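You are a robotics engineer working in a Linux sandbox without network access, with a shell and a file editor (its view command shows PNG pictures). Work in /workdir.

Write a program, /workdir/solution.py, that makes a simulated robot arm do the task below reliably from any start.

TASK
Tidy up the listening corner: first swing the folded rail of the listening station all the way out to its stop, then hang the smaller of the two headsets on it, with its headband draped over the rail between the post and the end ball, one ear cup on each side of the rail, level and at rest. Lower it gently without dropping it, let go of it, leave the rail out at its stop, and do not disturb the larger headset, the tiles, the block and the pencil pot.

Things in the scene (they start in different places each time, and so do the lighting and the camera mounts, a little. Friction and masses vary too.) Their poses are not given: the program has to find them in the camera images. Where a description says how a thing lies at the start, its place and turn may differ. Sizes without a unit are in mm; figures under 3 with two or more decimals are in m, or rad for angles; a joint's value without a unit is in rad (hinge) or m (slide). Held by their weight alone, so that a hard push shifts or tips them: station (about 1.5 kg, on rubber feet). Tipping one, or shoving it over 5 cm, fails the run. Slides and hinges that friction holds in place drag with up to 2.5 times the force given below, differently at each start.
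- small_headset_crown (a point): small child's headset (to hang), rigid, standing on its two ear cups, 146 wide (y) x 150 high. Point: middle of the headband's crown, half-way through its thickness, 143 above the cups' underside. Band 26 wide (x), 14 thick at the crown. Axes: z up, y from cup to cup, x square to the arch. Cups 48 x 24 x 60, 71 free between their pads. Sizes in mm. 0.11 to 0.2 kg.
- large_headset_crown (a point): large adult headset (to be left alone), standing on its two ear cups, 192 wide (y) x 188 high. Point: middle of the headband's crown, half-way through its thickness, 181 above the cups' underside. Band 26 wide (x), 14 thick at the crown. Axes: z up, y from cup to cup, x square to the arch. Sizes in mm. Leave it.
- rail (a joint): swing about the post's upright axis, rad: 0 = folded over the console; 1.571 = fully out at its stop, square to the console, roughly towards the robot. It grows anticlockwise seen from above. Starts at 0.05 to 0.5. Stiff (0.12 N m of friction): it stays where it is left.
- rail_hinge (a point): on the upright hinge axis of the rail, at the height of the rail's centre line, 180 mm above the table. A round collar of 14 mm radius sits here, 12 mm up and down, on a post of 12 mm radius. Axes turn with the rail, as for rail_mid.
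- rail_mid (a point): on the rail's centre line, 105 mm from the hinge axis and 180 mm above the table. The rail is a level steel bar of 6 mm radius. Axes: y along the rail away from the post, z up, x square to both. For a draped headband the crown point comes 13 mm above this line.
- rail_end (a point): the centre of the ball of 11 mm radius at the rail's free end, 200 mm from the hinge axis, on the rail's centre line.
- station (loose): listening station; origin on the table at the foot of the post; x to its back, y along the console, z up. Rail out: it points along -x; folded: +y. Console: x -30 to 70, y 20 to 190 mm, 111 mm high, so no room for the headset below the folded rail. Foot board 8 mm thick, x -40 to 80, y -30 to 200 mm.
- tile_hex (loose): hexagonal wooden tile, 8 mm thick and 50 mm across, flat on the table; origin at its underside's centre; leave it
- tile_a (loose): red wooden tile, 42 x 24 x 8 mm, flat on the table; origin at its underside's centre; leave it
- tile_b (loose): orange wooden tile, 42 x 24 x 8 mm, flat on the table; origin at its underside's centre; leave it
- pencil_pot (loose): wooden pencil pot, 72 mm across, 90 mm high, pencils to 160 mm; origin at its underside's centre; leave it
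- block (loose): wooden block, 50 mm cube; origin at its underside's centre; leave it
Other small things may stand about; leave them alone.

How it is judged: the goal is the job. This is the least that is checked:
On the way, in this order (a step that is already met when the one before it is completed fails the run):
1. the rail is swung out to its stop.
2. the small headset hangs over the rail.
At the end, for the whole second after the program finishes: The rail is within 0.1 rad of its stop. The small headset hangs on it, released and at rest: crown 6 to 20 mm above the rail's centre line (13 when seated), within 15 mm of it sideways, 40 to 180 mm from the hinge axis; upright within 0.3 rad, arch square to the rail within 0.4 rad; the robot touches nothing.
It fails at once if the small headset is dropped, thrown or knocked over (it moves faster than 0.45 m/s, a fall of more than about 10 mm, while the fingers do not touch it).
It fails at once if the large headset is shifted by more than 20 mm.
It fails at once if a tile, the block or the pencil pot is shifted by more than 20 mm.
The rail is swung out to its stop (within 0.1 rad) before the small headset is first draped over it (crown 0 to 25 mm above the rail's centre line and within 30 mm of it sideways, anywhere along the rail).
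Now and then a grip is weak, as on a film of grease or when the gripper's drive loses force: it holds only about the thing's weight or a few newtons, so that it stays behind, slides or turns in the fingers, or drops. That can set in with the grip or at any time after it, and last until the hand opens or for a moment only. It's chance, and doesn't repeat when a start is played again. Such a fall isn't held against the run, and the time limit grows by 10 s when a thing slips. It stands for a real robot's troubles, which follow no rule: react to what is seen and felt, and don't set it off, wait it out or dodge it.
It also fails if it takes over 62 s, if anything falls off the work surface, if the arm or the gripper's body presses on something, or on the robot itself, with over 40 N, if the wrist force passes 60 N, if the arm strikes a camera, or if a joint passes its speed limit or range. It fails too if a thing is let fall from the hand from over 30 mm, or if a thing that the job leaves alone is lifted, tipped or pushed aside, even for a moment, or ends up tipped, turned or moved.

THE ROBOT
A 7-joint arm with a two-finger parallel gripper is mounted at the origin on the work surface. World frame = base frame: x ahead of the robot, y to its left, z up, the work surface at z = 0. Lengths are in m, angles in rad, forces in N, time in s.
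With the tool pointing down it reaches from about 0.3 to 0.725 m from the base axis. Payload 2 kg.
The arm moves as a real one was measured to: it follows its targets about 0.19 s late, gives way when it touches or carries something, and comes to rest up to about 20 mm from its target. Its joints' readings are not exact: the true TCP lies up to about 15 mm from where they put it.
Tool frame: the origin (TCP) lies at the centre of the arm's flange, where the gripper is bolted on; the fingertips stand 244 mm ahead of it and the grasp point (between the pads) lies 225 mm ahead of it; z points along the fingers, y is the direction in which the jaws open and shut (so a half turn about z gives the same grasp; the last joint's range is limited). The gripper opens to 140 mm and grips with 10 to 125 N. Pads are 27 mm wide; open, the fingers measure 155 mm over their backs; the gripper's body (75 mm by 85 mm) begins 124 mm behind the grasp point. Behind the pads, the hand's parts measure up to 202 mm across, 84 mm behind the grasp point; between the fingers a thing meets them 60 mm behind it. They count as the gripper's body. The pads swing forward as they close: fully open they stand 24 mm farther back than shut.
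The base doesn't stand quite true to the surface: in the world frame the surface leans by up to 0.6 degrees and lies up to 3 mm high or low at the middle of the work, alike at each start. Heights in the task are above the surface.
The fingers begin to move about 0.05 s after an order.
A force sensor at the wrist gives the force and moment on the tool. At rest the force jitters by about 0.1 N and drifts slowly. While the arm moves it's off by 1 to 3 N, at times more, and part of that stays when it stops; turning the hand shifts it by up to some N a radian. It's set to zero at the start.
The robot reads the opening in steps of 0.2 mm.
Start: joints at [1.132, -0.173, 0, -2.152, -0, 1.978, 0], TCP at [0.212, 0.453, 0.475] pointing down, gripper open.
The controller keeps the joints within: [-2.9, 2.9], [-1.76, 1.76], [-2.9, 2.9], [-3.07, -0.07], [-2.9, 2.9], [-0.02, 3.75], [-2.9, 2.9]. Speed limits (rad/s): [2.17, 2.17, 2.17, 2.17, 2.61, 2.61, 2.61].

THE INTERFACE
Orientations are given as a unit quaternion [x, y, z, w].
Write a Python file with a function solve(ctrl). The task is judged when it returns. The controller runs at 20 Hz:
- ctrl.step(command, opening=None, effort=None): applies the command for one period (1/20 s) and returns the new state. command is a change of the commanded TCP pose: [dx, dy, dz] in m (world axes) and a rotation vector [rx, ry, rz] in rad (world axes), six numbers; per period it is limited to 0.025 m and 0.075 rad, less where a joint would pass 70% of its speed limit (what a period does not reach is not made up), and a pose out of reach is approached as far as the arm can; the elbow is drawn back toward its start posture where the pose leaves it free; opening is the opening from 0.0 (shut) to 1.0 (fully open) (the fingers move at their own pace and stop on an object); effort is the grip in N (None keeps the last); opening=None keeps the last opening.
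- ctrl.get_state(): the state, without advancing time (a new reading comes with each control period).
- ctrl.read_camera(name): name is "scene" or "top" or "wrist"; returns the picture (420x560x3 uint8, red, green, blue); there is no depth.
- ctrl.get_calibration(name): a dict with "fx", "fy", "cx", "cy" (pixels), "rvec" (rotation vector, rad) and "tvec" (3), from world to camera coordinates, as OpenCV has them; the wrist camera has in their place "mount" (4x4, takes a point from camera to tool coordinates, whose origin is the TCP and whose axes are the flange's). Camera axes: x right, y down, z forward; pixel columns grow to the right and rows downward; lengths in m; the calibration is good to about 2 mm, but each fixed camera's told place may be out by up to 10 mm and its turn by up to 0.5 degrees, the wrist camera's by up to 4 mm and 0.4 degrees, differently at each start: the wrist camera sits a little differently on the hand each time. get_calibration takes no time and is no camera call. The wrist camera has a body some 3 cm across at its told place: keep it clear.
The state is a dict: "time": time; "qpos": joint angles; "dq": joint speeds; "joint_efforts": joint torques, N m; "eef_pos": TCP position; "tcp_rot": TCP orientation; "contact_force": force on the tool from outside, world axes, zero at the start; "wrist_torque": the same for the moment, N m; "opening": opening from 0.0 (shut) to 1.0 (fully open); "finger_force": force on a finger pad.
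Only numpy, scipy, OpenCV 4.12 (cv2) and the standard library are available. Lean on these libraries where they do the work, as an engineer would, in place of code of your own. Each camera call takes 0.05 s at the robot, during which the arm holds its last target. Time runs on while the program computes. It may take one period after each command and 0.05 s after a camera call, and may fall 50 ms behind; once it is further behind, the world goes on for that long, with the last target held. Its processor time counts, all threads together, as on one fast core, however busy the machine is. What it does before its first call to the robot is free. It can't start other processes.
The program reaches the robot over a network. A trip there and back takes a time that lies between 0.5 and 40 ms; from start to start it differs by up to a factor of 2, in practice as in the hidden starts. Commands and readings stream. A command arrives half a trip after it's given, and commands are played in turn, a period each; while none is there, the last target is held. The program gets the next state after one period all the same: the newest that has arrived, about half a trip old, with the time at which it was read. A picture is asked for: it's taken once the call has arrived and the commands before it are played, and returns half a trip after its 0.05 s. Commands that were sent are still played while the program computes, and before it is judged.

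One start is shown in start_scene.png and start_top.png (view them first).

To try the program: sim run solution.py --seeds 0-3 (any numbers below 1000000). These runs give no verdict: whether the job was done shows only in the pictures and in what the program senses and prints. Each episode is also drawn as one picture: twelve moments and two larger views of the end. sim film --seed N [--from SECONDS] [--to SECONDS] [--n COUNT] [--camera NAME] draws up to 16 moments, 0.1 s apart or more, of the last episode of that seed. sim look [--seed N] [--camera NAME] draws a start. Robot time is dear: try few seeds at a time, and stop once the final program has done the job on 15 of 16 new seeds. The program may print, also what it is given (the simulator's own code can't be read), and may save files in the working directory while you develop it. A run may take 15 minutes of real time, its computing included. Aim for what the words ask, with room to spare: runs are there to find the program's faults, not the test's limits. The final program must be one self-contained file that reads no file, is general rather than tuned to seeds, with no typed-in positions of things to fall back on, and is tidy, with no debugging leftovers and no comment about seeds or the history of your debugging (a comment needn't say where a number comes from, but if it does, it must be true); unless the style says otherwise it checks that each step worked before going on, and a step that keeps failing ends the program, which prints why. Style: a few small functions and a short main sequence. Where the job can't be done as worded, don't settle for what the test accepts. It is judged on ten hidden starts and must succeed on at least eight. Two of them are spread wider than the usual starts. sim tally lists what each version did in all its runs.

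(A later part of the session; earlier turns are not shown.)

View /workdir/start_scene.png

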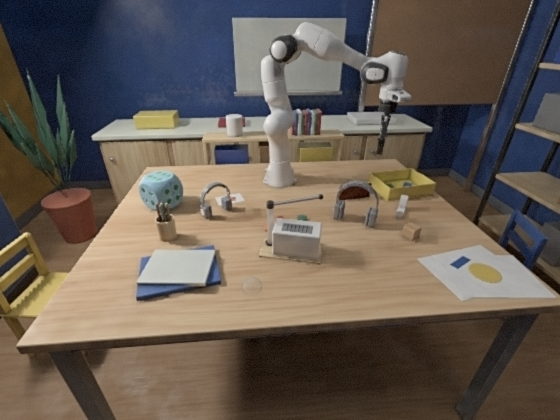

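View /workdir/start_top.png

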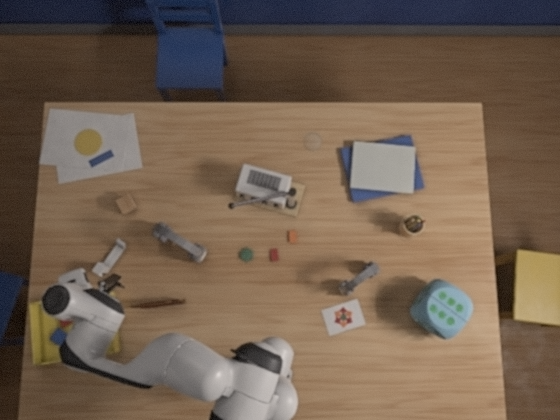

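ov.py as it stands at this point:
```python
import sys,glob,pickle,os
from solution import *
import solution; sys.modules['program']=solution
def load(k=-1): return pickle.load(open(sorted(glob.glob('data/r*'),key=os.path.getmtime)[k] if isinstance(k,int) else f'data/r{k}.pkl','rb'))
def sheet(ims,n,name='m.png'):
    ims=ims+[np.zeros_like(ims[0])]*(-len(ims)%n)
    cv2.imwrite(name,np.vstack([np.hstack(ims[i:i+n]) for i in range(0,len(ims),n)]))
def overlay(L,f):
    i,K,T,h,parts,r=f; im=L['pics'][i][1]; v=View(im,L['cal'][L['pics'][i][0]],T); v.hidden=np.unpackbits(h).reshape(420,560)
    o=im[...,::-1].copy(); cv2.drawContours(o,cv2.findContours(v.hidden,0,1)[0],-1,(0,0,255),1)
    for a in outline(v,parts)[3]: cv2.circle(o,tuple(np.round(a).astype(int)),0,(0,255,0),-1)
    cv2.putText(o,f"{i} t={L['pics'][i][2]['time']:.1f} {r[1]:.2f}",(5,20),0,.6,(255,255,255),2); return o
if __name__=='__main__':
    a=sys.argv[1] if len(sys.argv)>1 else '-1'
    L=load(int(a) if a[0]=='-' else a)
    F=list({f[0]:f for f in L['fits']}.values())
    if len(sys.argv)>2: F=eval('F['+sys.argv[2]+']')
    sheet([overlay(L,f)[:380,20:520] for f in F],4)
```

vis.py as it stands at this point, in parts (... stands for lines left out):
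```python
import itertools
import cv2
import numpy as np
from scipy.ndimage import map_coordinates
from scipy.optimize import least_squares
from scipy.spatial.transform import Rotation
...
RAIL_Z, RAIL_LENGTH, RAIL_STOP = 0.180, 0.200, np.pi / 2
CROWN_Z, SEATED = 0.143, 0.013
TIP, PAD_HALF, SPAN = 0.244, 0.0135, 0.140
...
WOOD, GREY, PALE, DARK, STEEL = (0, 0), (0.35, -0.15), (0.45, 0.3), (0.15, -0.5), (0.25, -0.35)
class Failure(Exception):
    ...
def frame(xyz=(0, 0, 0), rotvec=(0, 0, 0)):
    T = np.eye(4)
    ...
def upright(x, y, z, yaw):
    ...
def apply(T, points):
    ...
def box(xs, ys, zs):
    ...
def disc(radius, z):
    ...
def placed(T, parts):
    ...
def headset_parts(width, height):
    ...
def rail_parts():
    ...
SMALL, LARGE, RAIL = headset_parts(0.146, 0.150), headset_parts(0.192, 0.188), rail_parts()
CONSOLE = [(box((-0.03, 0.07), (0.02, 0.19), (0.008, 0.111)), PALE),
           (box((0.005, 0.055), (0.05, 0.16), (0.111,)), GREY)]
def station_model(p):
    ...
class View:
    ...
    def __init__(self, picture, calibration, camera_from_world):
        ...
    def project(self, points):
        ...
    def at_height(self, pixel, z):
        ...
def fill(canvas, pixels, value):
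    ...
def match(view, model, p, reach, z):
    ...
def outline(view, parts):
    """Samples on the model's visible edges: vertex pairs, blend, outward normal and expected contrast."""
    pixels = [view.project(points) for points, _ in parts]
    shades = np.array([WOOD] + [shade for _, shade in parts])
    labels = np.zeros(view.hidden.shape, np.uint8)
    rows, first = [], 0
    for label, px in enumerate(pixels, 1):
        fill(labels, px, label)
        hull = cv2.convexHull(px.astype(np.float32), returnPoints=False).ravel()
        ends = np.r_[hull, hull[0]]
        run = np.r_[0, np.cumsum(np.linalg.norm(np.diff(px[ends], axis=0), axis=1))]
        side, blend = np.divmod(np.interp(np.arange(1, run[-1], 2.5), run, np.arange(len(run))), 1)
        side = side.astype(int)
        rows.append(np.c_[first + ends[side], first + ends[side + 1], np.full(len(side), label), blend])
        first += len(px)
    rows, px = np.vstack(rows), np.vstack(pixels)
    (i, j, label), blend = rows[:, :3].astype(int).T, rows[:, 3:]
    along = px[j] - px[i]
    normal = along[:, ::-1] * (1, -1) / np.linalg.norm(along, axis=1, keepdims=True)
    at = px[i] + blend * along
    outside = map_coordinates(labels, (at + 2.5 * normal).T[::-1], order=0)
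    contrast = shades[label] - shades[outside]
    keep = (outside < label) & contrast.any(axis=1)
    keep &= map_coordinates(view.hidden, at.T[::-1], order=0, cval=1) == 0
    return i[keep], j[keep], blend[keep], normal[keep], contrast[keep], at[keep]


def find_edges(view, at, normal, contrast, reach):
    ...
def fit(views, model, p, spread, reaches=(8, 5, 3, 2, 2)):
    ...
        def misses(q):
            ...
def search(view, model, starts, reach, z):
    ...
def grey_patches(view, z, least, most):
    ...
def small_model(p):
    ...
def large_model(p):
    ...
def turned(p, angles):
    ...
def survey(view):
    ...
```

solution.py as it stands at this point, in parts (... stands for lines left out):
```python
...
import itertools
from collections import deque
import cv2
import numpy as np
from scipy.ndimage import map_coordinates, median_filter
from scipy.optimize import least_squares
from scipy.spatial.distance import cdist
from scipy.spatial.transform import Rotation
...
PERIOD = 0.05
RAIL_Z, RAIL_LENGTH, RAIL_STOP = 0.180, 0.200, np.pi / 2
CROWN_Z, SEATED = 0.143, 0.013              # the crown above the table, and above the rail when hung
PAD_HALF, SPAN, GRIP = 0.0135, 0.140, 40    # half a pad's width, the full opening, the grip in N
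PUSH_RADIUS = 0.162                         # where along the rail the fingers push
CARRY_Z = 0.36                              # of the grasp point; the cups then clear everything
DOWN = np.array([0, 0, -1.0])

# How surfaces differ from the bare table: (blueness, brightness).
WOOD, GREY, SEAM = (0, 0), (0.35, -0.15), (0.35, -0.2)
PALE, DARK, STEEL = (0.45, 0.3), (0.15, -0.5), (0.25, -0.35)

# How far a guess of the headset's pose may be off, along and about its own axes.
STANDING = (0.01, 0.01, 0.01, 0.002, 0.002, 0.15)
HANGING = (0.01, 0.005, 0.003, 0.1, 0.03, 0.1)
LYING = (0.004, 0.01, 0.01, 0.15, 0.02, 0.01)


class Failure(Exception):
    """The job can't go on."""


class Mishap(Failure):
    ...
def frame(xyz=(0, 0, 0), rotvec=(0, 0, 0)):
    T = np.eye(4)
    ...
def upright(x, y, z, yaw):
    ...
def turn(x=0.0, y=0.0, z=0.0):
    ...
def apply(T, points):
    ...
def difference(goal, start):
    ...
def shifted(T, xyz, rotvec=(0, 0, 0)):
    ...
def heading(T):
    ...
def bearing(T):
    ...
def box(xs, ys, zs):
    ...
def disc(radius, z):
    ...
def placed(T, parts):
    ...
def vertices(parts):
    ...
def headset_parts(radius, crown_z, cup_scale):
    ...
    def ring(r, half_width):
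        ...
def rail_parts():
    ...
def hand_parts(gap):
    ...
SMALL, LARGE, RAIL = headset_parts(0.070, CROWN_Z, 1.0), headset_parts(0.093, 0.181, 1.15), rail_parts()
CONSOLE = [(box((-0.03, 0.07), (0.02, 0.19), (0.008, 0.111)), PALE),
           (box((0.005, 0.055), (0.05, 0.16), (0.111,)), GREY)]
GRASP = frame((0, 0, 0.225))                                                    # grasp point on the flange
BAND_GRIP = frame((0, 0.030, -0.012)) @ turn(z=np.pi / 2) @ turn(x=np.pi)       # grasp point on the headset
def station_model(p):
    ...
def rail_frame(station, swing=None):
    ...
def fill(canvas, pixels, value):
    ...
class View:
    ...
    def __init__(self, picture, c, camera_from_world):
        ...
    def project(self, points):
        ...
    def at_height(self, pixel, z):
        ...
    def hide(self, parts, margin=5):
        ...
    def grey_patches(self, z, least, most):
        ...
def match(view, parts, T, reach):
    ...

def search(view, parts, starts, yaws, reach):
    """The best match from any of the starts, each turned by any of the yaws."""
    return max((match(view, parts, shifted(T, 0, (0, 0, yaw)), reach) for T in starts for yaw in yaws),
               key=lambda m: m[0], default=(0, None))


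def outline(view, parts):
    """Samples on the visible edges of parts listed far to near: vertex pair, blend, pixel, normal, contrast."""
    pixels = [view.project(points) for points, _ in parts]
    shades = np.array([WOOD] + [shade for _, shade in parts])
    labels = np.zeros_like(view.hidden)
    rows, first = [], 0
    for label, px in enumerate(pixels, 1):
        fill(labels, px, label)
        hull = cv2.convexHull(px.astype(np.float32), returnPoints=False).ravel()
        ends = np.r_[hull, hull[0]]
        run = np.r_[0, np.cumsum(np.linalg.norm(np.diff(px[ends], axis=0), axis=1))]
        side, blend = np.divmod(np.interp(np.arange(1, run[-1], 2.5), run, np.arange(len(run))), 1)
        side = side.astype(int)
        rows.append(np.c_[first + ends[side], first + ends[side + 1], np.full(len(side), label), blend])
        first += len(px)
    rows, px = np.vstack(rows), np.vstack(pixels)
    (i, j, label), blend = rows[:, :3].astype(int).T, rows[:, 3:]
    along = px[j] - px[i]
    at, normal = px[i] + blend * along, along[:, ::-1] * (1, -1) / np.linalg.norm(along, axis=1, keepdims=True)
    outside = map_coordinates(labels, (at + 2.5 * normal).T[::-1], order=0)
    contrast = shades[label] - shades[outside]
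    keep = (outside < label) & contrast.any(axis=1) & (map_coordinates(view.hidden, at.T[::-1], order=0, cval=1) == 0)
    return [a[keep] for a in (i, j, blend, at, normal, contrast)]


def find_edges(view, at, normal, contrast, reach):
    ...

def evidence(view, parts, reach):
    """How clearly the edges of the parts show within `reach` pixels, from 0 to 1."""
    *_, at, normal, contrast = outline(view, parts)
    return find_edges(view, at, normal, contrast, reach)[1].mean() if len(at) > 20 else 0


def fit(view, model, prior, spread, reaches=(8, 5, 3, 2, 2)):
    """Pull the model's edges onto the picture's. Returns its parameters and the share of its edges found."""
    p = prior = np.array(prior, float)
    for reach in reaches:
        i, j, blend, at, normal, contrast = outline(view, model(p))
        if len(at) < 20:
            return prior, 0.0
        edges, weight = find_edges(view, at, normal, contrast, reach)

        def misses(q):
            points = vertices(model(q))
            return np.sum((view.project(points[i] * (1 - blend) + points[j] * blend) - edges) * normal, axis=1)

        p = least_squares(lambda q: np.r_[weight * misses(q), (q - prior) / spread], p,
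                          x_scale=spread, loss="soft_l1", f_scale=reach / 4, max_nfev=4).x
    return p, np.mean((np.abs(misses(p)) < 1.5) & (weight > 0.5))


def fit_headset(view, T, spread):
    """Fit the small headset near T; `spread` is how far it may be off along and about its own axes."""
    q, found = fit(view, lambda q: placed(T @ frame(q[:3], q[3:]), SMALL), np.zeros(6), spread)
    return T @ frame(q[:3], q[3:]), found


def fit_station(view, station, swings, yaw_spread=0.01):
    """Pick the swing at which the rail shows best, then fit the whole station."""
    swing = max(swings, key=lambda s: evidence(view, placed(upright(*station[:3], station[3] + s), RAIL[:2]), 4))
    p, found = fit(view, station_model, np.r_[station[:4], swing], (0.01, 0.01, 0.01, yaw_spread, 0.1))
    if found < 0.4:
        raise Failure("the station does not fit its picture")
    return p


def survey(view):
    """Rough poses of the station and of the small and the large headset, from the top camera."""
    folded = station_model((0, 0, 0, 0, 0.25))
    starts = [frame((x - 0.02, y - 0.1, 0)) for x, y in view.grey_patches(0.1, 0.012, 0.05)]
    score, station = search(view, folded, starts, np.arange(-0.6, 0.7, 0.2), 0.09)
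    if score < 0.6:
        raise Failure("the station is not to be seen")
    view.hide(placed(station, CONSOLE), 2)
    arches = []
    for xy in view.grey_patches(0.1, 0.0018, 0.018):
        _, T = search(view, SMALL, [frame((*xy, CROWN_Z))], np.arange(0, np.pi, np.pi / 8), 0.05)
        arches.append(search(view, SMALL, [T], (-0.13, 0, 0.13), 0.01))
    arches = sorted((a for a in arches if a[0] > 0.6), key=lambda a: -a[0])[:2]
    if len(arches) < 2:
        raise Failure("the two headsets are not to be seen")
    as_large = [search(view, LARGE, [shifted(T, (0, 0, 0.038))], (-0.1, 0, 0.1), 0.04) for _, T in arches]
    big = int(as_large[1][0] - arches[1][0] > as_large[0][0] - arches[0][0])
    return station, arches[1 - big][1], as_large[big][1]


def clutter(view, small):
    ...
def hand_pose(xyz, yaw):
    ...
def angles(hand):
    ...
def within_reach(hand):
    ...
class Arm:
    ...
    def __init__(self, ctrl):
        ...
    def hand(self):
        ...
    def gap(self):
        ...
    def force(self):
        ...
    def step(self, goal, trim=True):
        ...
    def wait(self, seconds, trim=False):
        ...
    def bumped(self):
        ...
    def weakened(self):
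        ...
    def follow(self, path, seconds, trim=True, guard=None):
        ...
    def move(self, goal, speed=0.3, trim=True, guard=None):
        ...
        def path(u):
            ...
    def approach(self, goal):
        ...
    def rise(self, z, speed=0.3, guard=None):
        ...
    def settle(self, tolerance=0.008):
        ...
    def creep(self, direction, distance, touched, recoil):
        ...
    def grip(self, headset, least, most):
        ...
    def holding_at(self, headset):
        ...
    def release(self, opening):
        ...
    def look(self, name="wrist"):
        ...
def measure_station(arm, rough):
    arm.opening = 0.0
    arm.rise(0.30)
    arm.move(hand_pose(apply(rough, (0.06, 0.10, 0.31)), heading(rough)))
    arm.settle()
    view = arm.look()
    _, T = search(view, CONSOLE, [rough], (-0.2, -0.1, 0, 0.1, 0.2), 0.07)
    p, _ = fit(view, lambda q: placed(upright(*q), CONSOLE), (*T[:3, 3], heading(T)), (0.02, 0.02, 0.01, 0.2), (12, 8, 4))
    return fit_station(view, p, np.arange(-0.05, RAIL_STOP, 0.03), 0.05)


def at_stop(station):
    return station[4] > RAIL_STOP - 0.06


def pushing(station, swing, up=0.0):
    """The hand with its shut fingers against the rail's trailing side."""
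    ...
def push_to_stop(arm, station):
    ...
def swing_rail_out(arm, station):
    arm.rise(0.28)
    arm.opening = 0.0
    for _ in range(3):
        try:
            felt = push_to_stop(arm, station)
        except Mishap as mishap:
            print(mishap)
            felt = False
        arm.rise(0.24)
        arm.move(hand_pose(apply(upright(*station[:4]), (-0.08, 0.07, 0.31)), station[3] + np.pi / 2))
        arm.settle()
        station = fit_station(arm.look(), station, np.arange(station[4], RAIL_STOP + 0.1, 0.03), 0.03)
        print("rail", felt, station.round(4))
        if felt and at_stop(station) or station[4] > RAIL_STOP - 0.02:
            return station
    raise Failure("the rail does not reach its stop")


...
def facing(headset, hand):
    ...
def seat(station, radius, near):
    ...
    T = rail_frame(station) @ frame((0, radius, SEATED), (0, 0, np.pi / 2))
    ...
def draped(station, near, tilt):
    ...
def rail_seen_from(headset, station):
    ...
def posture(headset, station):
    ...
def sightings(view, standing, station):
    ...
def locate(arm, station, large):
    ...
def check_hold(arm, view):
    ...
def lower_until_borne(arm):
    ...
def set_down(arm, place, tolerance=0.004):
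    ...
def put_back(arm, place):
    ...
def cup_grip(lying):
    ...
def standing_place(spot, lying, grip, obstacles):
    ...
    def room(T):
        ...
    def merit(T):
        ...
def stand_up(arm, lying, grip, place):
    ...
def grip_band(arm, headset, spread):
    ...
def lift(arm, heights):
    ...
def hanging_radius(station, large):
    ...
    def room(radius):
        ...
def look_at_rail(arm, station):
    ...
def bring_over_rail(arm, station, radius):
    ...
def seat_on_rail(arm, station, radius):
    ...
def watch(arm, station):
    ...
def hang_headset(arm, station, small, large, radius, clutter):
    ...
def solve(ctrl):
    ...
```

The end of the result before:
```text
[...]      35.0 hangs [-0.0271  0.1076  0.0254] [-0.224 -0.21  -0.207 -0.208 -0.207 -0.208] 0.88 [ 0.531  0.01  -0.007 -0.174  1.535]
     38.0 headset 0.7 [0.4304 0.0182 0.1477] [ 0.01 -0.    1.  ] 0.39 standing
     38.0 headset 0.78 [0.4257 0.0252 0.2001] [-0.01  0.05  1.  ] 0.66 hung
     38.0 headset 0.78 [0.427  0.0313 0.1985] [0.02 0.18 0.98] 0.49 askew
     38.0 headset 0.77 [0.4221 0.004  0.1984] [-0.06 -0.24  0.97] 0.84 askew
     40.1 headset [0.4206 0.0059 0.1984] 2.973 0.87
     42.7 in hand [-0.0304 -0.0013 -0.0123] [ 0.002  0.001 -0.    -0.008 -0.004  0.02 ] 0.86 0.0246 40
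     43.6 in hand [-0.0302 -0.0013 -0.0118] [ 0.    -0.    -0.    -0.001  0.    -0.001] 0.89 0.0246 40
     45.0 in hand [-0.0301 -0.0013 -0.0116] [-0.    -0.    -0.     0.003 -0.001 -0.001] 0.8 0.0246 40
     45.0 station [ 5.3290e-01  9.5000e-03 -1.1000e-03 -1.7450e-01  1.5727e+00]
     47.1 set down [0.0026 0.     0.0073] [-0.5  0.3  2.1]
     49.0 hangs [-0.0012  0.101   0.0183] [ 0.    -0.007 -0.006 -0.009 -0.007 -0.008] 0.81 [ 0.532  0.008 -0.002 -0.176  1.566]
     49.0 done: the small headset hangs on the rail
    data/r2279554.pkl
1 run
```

```bash
cd /workdir; python3 - <<'E'
from ov import *
ims=[]
for k in ('2279554','2278329','2278490'):
    L=load(k)
    for f in L['fits']:
        if len(f[4])==5 and L['pics'][f[0]][2]['time']>20 and f[5][0][2]<0.001: ims.append(cv2.resize(overlay(L,f)[100:330,60:460],None,fx=1.6,fy=1.6)); print(k,f[5])
sheet(ims,3)
E
```

View /workdir/m.png

```text
2279554 (array([ 5.30548043e-01,  6.04275788e-03, -7.24547518e-04, -1.85039941e-01,
        1.57740766e+00]), np.float64(0.7740384615384616))
2279554 (array([ 0.53094461,  0.0099776 , -0.00677467, -0.17391303,  1.53454427]), np.float64(0.6748878923766816))
2279554 (array([ 5.32876832e-01,  9.45764722e-03, -1.07910120e-03, -1.74455269e-01,
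        1.57267834e+00]), np.float64(0.65625))
2279554 (array([ 0.5323034 ,  0.00806886, -0.00161882, -0.17584691,  1.56613754]), np.float64(0.6782077393075356))
2278329 (array([ 0.54622859, -0.04766422, -0.002614  , -0.14688175,  1.58174152]), np.float64(0.8106796116504854))
2278329 (array([ 5.46178820e-01, -4.61158375e-02, -1.29282780e-03, -1.44057421e-01,
        1.57980148e+00]), np.float64(0.8206627680311891))
2278490 (array([ 0.55718079, -0.02834273, -0.00202599, -0.04448406,  1.56746807]), np.float64(0.7457627118644068))
```

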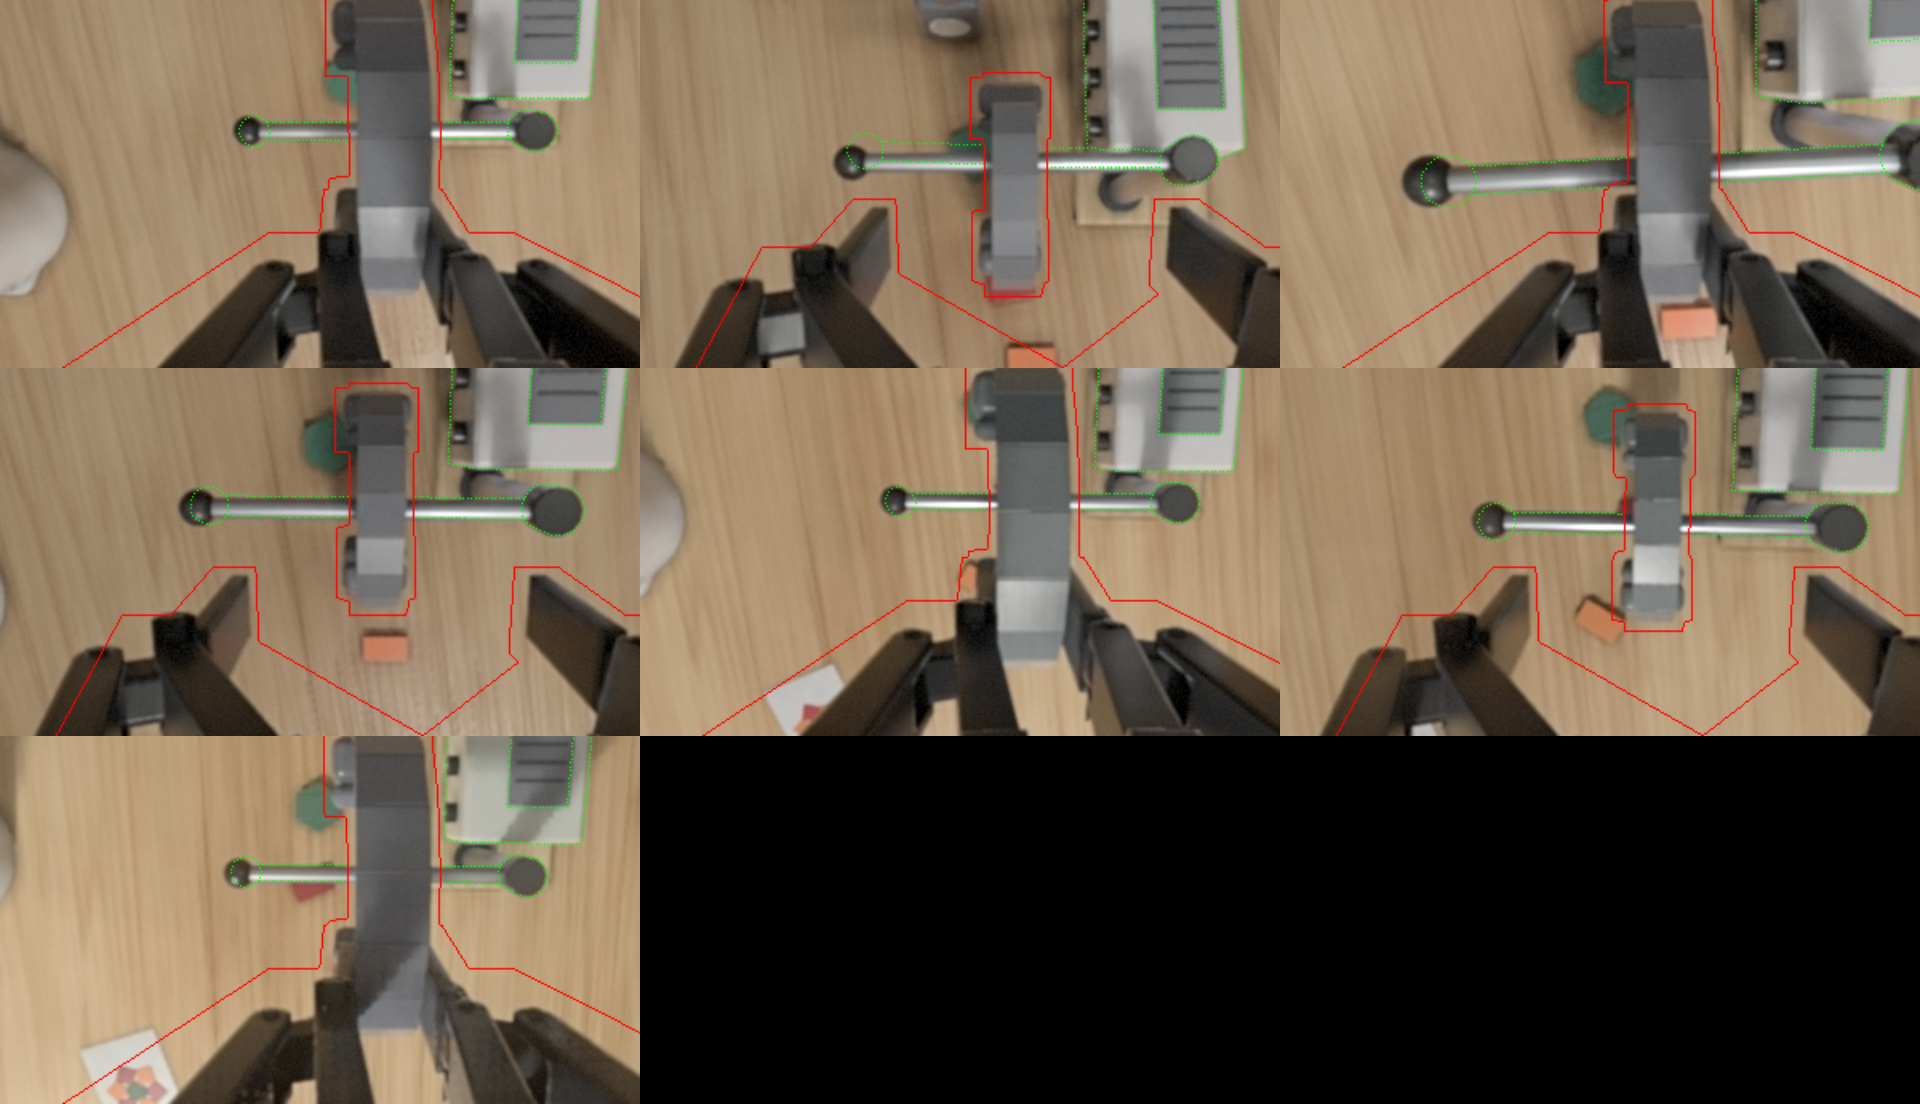

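```bash
cd /workdir; python3 - <<'E'
s=open('solution.py').read()
def rep(a,b,n=1):
    global s
    assert s.count(a)==n,(a,s.count(a))
    s=s.replace(a,b)
def between(a,b,new):
    global s
    i=s.index(a); j=s.index(b,i) if b else len(s); s=s[:i]+new+s[j:]
rep("(0.25, -0.35)","(0.33, -0.14)")
rep("contrast.any(axis=1) & (map","(np.linalg.norm(contrast, axis=1) > 0.04)\n    keep &= (map")
rep("keep &= (map_coordinates(view.hidden, at.T[::-1], order=0, cval=1) == 0)","keep &= map_coordinates(view.hidden, at.T[::-1], order=0, cval=1) == 0")
between("def fit_station","def survey",'''def fit_station(view, station, swings, yaw_spread=0.005):
    """The console gives the station's yaw; the rail, tried at each of the swings, gives its place and the swing."""
    base, _ = fit(view, lambda q: placed(upright(*q), CONSOLE), station[:4], (0.01, 0.01, 0.0005, yaw_spread), (12, 7, 3, 2))

    def rail_shows(swing):
        parts = placed(upright(*base[:3], base[3] + swing), RAIL)
        return evidence(view, parts[:1], 4) + evidence(view, parts[1:2], 6)

    def rail_on_console(q):
        return placed(upright(*base), CONSOLE) + placed(upright(*q), RAIL)

    fits = [fit(view, rail_on_console, (*base[:3], base[3] + swing), (0.005, 0.005, 0.005, 0.05), (10, 7, 4, 2), len(CONSOLE))
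            for swing in sorted(swings, key=rail_shows)[-2:]]
    rail, found = max(fits, key=lambda f: f[1])
    if found < 0.5:
        raise Failure("the rail does not fit its picture")
    return np.r_[rail[:3], base[3], rail[3] - base[3]]


''')
rep('''def outline(view, parts):
    """Samples on the visible edges of parts listed far to near: vertex pair, blend, pixel, normal, contrast."""''','''def outline(view, parts, backdrop=0):
    """Samples on the visible edges of the parts: vertex pair, blend, pixel, normal and expected contrast.

    The parts are listed far to near; the first `backdrop` of them get no samples.
    """''')
rep("keep = (outside < label) &","keep = (label > backdrop) & (outside < label) &")
rep("reaches=(8, 5, 3, 2, 2)):","reaches=(8, 5, 3, 2, 2), backdrop=0):")
rep("outline(view, model(p))","outline(view, model(p), backdrop)")
between("    p, _ = fit(view, lambda q: placed(upright(*q), CONSOLE), (*T","def at_stop",'''    return fit_station(view, np.r_[T[:3, 3], heading(T)], np.arange(-0.05, RAIL_STOP, 0.03), 0.2)


''')
rep("np.arange(station[4], RAIL_STOP + 0.1, 0.03), 0.03)","np.arange(station[4], RAIL_STOP + 0.1, 0.03), 0.02)")
open('solution.py','w').write(s)
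E
cat > t8.py <<'E'
from ov import *
import solution as S, time
_f=S.fit; got=[]
def f2(*a,**k):
    r=_f(*a,**k); got.append(r); return r
S.fit=f2
rows=[];t0=time.process_time()
for fn in sorted(glob.glob('data/r*'))[1:]:
    L=pickle.load(open(fn,'rb')); prev=None; line=[]
    for f in L['fits']:
        if len(f[4])!=5 or len(f[5][0])!=5: continue
        i,K,T,h,parts,r=f; v=View(L['pics'][i][1],L['cal']['wrist'],T); v.hidden=np.unpackbits(h).reshape(420,560); got.clear()
        try:
            if prev is None: p=fit_station(v,np.r_[r[0][:2]+.003,0,r[0][3]+.04],np.arange(-.05,1.57,.03),.2)
            else: p=fit_station(v,prev,np.arange(1.0,1.66,.03),.02 if len(line)==2 else .005)
        except Failure: p=r[0]
        fd=max(g[1] for g in got[1:]); line.append(f'z{p[2]*1e3:4.1f} {p[4]:.3f} {fd:.2f}')
        if len(line)!=2: prev=p
        rows.append((fd,L['pics'][i],L['cal'],(0,K,T,h,station_model(p),(p,fd))))
    print(fn[6:13],' | '.join(line))
print((time.process_time()-t0)/len(rows))
rows.sort(key=lambda r:r[0])
sheet([overlay(dict(pics=[r[1]],cal=r[2]),r[3])[:330] for r in rows[:12]],3)
E
OMP_NUM_THREADS=1 python3 t8.py
```

View /workdir/m.png

```text
2262962 z11.9 0.088 0.90 | z 9.8 1.384 0.84 | z 9.6 1.568 0.88 | z 6.3 1.589 0.79 | z 8.8 1.613 0.86
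2262973 z 6.7 0.276 0.86 | z-3.6 1.430 0.79 | z 3.8 1.566 0.88 | z 5.5 1.587 0.88 | z 4.5 1.588 0.92
2263013 z12.3 0.204 0.89 | z10.2 1.416 0.82 | z10.3 1.568 0.78 | z11.4 1.585 0.82 | z 9.7 1.629 0.77
2263019 z 5.8 0.113 0.94 | z-4.9 1.405 0.78 | z 4.6 1.568 0.88 | z 4.3 1.569 0.88 | z 4.5 1.554 0.91
2263752 z 8.2 0.337 0.89 | z 7.0 1.452 0.86 | z 6.9 1.571 0.88 | z 7.2 1.571 0.86 | z 6.4 1.570 0.87
2263778 z10.0 0.149 0.84 | z11.2 1.451 0.83 | z 8.2 1.568 0.89 | z 7.0 1.570 0.87 | z 7.5 1.568 0.91
2263782 z11.9 0.326 0.88 | z 4.1 1.445 0.85 | z 9.6 1.571 0.88 | z10.0 1.574 0.84 | z 9.7 1.571 0.83
2263838 z 9.8 0.287 0.88 | z10.1 1.485 0.80 | z 7.8 1.574 0.88 | z 9.4 1.577 0.76 | z 6.3 1.627 0.78
2264384 z 9.1 0.486 0.92 | z10.5 1.455 0.83 | z 8.2 1.568 0.88 | z14.8 1.587 0.73 | z 8.8 1.579 0.90
2264402 z 9.6 0.190 0.87 | z 9.8 1.457 0.84 | z 6.6 1.564 0.89 | z 7.1 1.570 0.89 | z 6.7 1.571 0.86
2264403 z 6.2 0.234 0.87 | z 9.9 1.438 0.78 | z 6.3 1.569 0.88 | z 4.5 1.586 0.85 | z-45.5 1.593 0.78
2264425 z 9.9 0.334 0.82 | z11.7 1.447 0.85 | z 8.2 1.568 0.80 | z-2.7 1.591 0.79 | z 7.9 1.590 0.87
2265982 z 5.9 0.303 0.89 | z 8.4 1.485 0.84 | z 4.8 1.567 0.86
2266000 z10.3 0.050 0.90 | z 2.3 1.460 0.86 | z 6.8 1.568 0.87
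2266008 z 9.0 0.253 0.80 | z 9.6 1.414 0.76 | z 5.8 1.565 0.90
2266011 z13.9 0.306 0.76 | z15.6 1.394 0.82 | z10.9 1.570 0.83
2266679 z11.2 0.416 0.92 | z 1.4 1.443 0.85 | z 7.9 1.573 0.87
2266709 z 6.1 0.468 0.89 | z 8.8 1.465 0.73 | z 5.6 1.566 0.88
2270803 z 5.9 0.468 0.87 | z 9.0 1.462 0.73 | z 5.5 1.567 0.88 | z 5.4 1.583 0.81 | z 4.8 1.583 0.82
2271466 z 7.9 0.356 0.89 | z-2.1 1.434 0.73 | z 7.4 1.567 0.88 | z 6.9 1.585 0.83
2271835 z 6.9 0.076 0.92 | z 9.0 1.456 0.74 | z 4.2 1.567 0.84
2271839 z12.9 0.113 0.88 | z13.4 1.426 0.81 | z 9.0 1.571 0.88 | z 9.8 1.586 0.89 | z 8.6 1.605 0.91
2275612 z 4.8 0.271 0.75 | z 8.0 1.439 0.77 | z 4.3 1.567 0.89
2275616 z 3.2 0.095 0.92 | z-3.3 1.441 0.78 | z 2.0 1.571 0.89
2276491 z 7.8 0.318 0.80 | z11.6 1.446 0.79 | z 6.7 1.572 0.86 | z 7.7 1.494 0.87 | z 7.3 1.475 0.91
2278329 z 4.3 0.358 0.92 | z 6.9 1.420 0.83 | z 4.2 1.570 0.88 | z 3.5 1.569 0.85 | z 3.8 1.576 0.87 | z 3.4 1.573 0.85
2278490 z 7.0 0.465 0.93 | z 1.4 1.411 0.78 | z 6.9 1.575 0.85 | z 5.9 1.569 0.85 | z 6.3 1.572 0.80 | z 6.4 1.569 0.84
2278654 z 5.3 0.196 0.82 | z 7.2 1.428 0.78 | z 3.9 1.569 0.85 | z 4.0 1.573 0.91 | z 4.2 1.591 0.80 | z 3.6 1.611 0.84
2279554 z 5.7 0.311 0.86 | z 9.7 1.405 0.78 | z 5.4 1.572 0.88 | z 5.4 1.569 0.85 | z 5.4 1.571 0.84 | z 4.3 1.570 0.80 | z 5.9 1.570 0.87 | z 5.9 1.569 0.88
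0.16556661154545455
```

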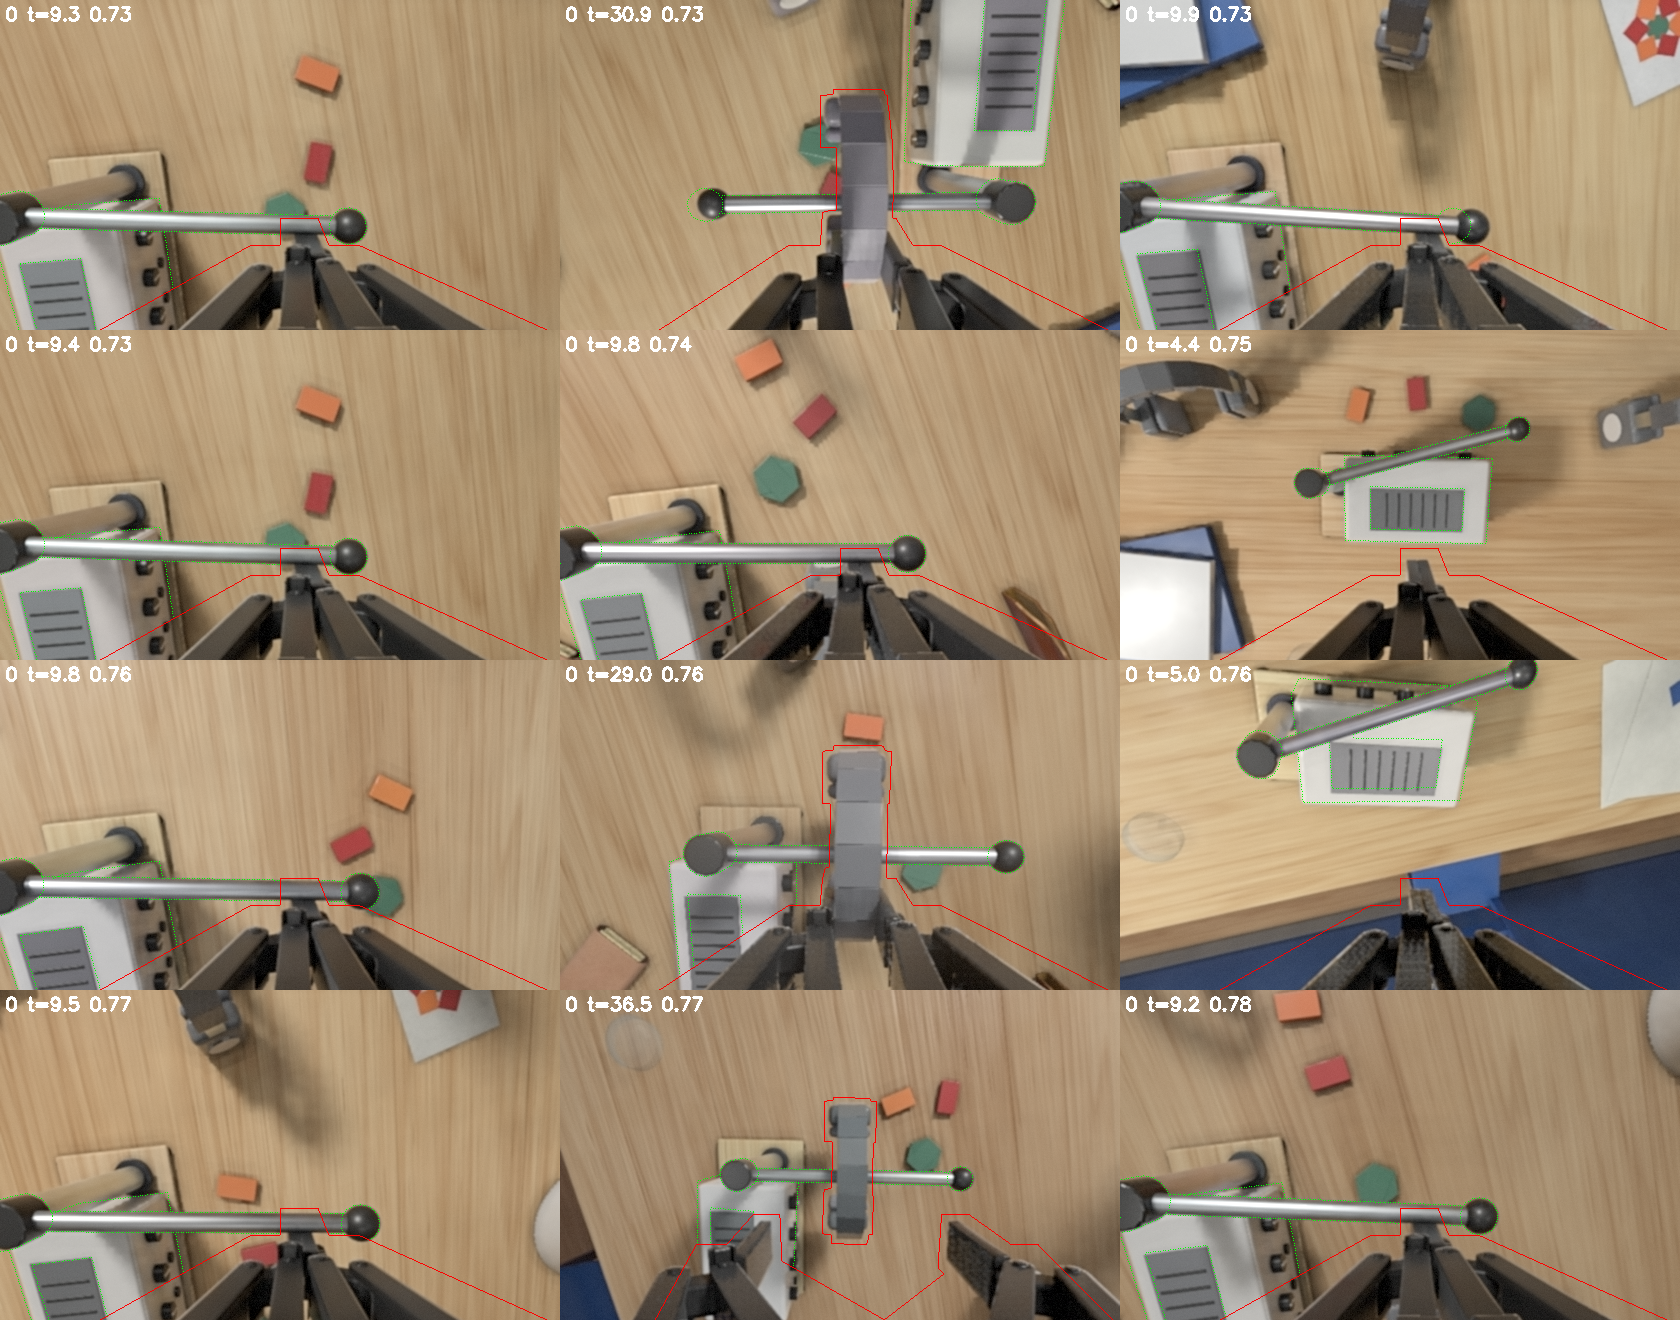

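```bash
cd /workdir; python3 - <<'E'
s=open('solution.py').read()
def rep(a,b,n=1):
    global s
    assert s.count(a)==n,(a,s.count(a))
    s=s.replace(a,b)
def between(a,b,new):
    global s
    i=s.index(a); j=s.index(b,i) if b else len(s); s=s[:i]+new+s[j:]
between("        p = least_squares(","    return p, np.mean",'''        def residuals(q):       # far misses count for little; the prior counts in full
            return np.r_[weight * np.arcsinh(misses(q) * 3 / reach), (q - prior) / spread]

        p = least_squares(residuals, p, x_scale=spread, max_nfev=5).x
''')
rep("def fit_station(view, station, swings, yaw_spread=0.005):","def fit_station(view, station, swings, z_spread=0.0002, yaw_spread=0.001):")
rep("(0.01, 0.01, 0.0005, yaw_spread)","(0.01, 0.01, z_spread, yaw_spread)")
rep("(0.005, 0.005, 0.005, 0.05), (10","(0.003, 0.003, z_spread, 0.05), (10")
rep("np.arange(-0.05, RAIL_STOP, 0.03), 0.2)","np.arange(-0.05, RAIL_STOP, 0.03), 0.004, 0.2)")
rep("RAIL_STOP + 0.1, 0.03), 0.02)","RAIL_STOP + 0.1, 0.03), 0.002, 0.02)")
rep("hand_pose(apply(rough, (0.06, 0.10, 0.31)), heading(rough)))","hand_pose(apply(rough, (0.06, 0.10, RAIL_Z)), heading(rough)) @ frame((0, 0, -0.13)))")
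rep("STANDING = (0.01, 0.01, 0.01, 0.002, 0.002, 0.15)","STANDING = (0.01, 0.01, 0.01, 0.003, 0.003, 0.15)")
rep("LYING = (0.004, 0.01, 0.01, 0.15, 0.02, 0.01)","LYING = (0.002, 0.01, 0.01, 0.15, 0.02, 0.01)")
open('solution.py','w').write(s)
s=open('t8.py').read()
s=s.replace("1.57,.03),.2)","1.57,.03),.004,.2)").replace(",.02 if len(line)==2 else .005)",",*((.002,.02) if len(line)==2 else ()))")
open('t8.py','w').write(s)
E
OMP_NUM_THREADS=1 python3 t8.py
cat > t9.py <<'E'
from ov import *
# replay headset fits from a perturbed start and compare with the recorded result
rng=np.random.default_rng(0); E=[]
for fn in sorted(glob.glob('data/r*'))[1:]:
    L=pickle.load(open(fn,'rb'))
    for f in L['fits']:
        if len(f[4])!=17 or f[5][1]<.74: continue
        i,K,T,h,parts,r=f; v=View(L['pics'][i][1],L['cal']['wrist'],T); v.hidden=np.unpackbits(h).reshape(420,560)
        A,B=vertices(SMALL),vertices(parts); R=Rotation.align_vectors(B-B.mean(0),A-A.mean(0))[0]; H=frame(B.mean(0)-R.apply(A.mean(0)),R.as_rotvec())
        G,fd=fit_headset(v,H@frame(rng.uniform(-1,1,3)*.003,rng.uniform(-1,1,3)*(.03,.003,.01)),(0.003, 0.004, 0.004, 0.05, 0.005, 0.01))
        D=np.linalg.inv(H)@G; E.append(np.r_[D[:3,3]*1e3,Rotation.from_matrix(D[:3,:3]).as_rotvec(),fd-r[1]])
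E=np.array(E); print(len(E)); print(np.percentile(E,[0,2,50,98,100],axis=0).round(3))
E
OMP_NUM_THREADS=1 python3 t9.py
```

View /workdir/m.png

```text
2262962 z11.8 0.087 0.89 | z11.6 1.396 0.91 | z 8.8 1.566 0.88 | z 8.9 1.575 0.83 | z 8.8 1.571 0.86
2262973 z 6.4 0.277 0.86 | z 6.1 1.431 0.82 | z 3.2 1.568 0.88 | z 3.8 1.578 0.85 | z 3.7 1.574 0.91
2263013 z12.1 0.203 0.89 | z12.2 1.408 0.86 | z 9.4 1.569 0.77 | z 9.8 1.580 0.79 | z 9.8 1.576 0.80
2263019 z 5.5 0.113 0.92 | z 5.2 1.406 0.83 | z 3.7 1.570 0.89 | z 3.8 1.575 0.87 | z 3.8 1.571 0.90
2263752 z 7.8 0.337 0.88 | z 7.7 1.468 0.87 | z 5.9 1.571 0.88 | z 6.1 1.573 0.86 | z 6.0 1.572 0.86
2263778 z 9.9 0.149 0.84 | z 9.9 1.456 0.82 | z 7.8 1.568 0.89 | z 7.7 1.569 0.85 | z 7.6 1.567 0.91
2263782 z11.9 0.327 0.89 | z11.9 1.443 0.91 | z 8.8 1.572 0.87 | z 9.0 1.575 0.85 | z 9.1 1.572 0.83
2263838 z 9.6 0.308 0.88 | z 9.6 1.480 0.81 | z 7.0 1.577 0.88 | z 7.6 1.586 0.74 | z 7.7 1.582 0.79
2264384 z 9.1 0.488 0.92 | z 8.9 1.461 0.81 | z 7.5 1.570 0.88 | z 7.8 1.573 0.87 | z 7.9 1.572 0.90
2264402 z 9.5 0.189 0.87 | z 9.3 1.470 0.85 | z 6.3 1.565 0.88 | z 6.4 1.569 0.88 | z 6.4 1.567 0.87
2264403 z 6.3 0.234 0.87 | z 6.5 1.444 0.74 | z 5.4 1.571 0.88 | z 5.9 1.581 0.89 | z 5.8 1.577 0.89
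2264425 z 9.8 0.336 0.82 | z 9.8 1.451 0.82 | z 7.5 1.570 0.80 | z 7.9 1.578 0.87 | z 7.7 1.576 0.87
2265982 z 5.7 0.303 0.88 | z 5.4 1.499 0.78 | z 4.2 1.567 0.87
2266000 z10.3 0.047 0.90 | z10.5 1.461 0.93 | z 6.1 1.567 0.88
2266008 z 8.8 0.253 0.81 | z 8.9 1.439 0.75 | z 5.4 1.565 0.88
2266011 z13.8 0.348 0.77 | z14.0 1.416 0.79 | z10.5 1.572 0.84
2266679 z10.8 0.415 0.92 | z10.8 1.461 0.92 | z 7.0 1.572 0.87
2266709 z 6.1 0.468 0.88 | z 6.0 1.466 0.70 | z 5.1 1.568 0.88
2270803 z 5.9 0.468 0.87 | z 5.7 1.467 0.70 | z 4.9 1.568 0.89 | z 5.0 1.576 0.81 | z 4.8 1.572 0.82
2271466 z 7.9 0.356 0.89 | z 8.1 1.436 0.81 | z 6.7 1.569 0.88 | z 6.6 1.568 0.84
2271835 z 6.8 0.075 0.92 | z 6.7 1.465 0.71 | z 4.1 1.568 0.84
2271839 z12.7 0.113 0.89 | z12.7 1.436 0.80 | z 8.7 1.570 0.88 | z 8.9 1.582 0.88 | z 8.7 1.577 0.90
2275612 z 4.8 0.270 0.74 | z 5.0 1.464 0.72 | z 4.1 1.568 0.88
2275616 z 3.0 0.095 0.92 | z 2.9 1.454 0.78 | z 0.8 1.572 0.88
2276491 z 7.7 0.318 0.79 | z 7.3 1.443 0.73 | z 6.3 1.570 0.85 | z 6.7 1.500 0.86 | z 6.6 1.451 0.92
2278329 z 4.1 0.358 0.92 | z 4.1 1.435 0.78 | z 3.2 1.573 0.88 | z 2.8 1.571 0.85 | z 3.1 1.576 0.86 | z 2.5 1.573 0.84
2278490 z 6.9 0.465 0.92 | z 6.9 1.410 0.82 | z 5.4 1.573 0.86 | z 5.0 1.569 0.86 | z 5.6 1.575 0.81 | z 5.7 1.571 0.83
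2278654 z 5.1 0.195 0.82 | z 5.1 1.444 0.74 | z 3.3 1.570 0.85 | z 3.2 1.570 0.91 | z 3.5 1.578 0.80 | z 3.5 1.573 0.82
2279554 z 5.5 0.311 0.87 | z 5.6 1.406 0.71 | z 4.6 1.572 0.88 | z 4.1 1.570 0.83 | z 4.4 1.576 0.83 | z 4.0 1.575 0.80 | z 4.3 1.574 0.83 | z 4.4 1.572 0.88
0.1509950526969697
385
[[-3.320e-01 -6.680e-01 -3.334e+00 -1.200e-02 -5.000e-03 -7.000e-03
  -1.460e-01]
 [-1.480e-01 -2.520e-01 -1.062e+00 -6.000e-03 -4.000e-03 -4.000e-03
  -4.400e-02]
 [-3.000e-03 -1.600e-02 -2.000e-02  0.000e+00 -0.000e+00 -0.000e+00
  -2.000e-03]
 [ 1.140e-01  1.400e-01  7.590e-01  9.000e-03  3.000e-03  3.000e-03
   3.300e-02]
 [ 3.790e-01  3.400e-01  3.894e+00  2.700e-02  6.000e-03  6.000e-03
   5.200e-02]]
```

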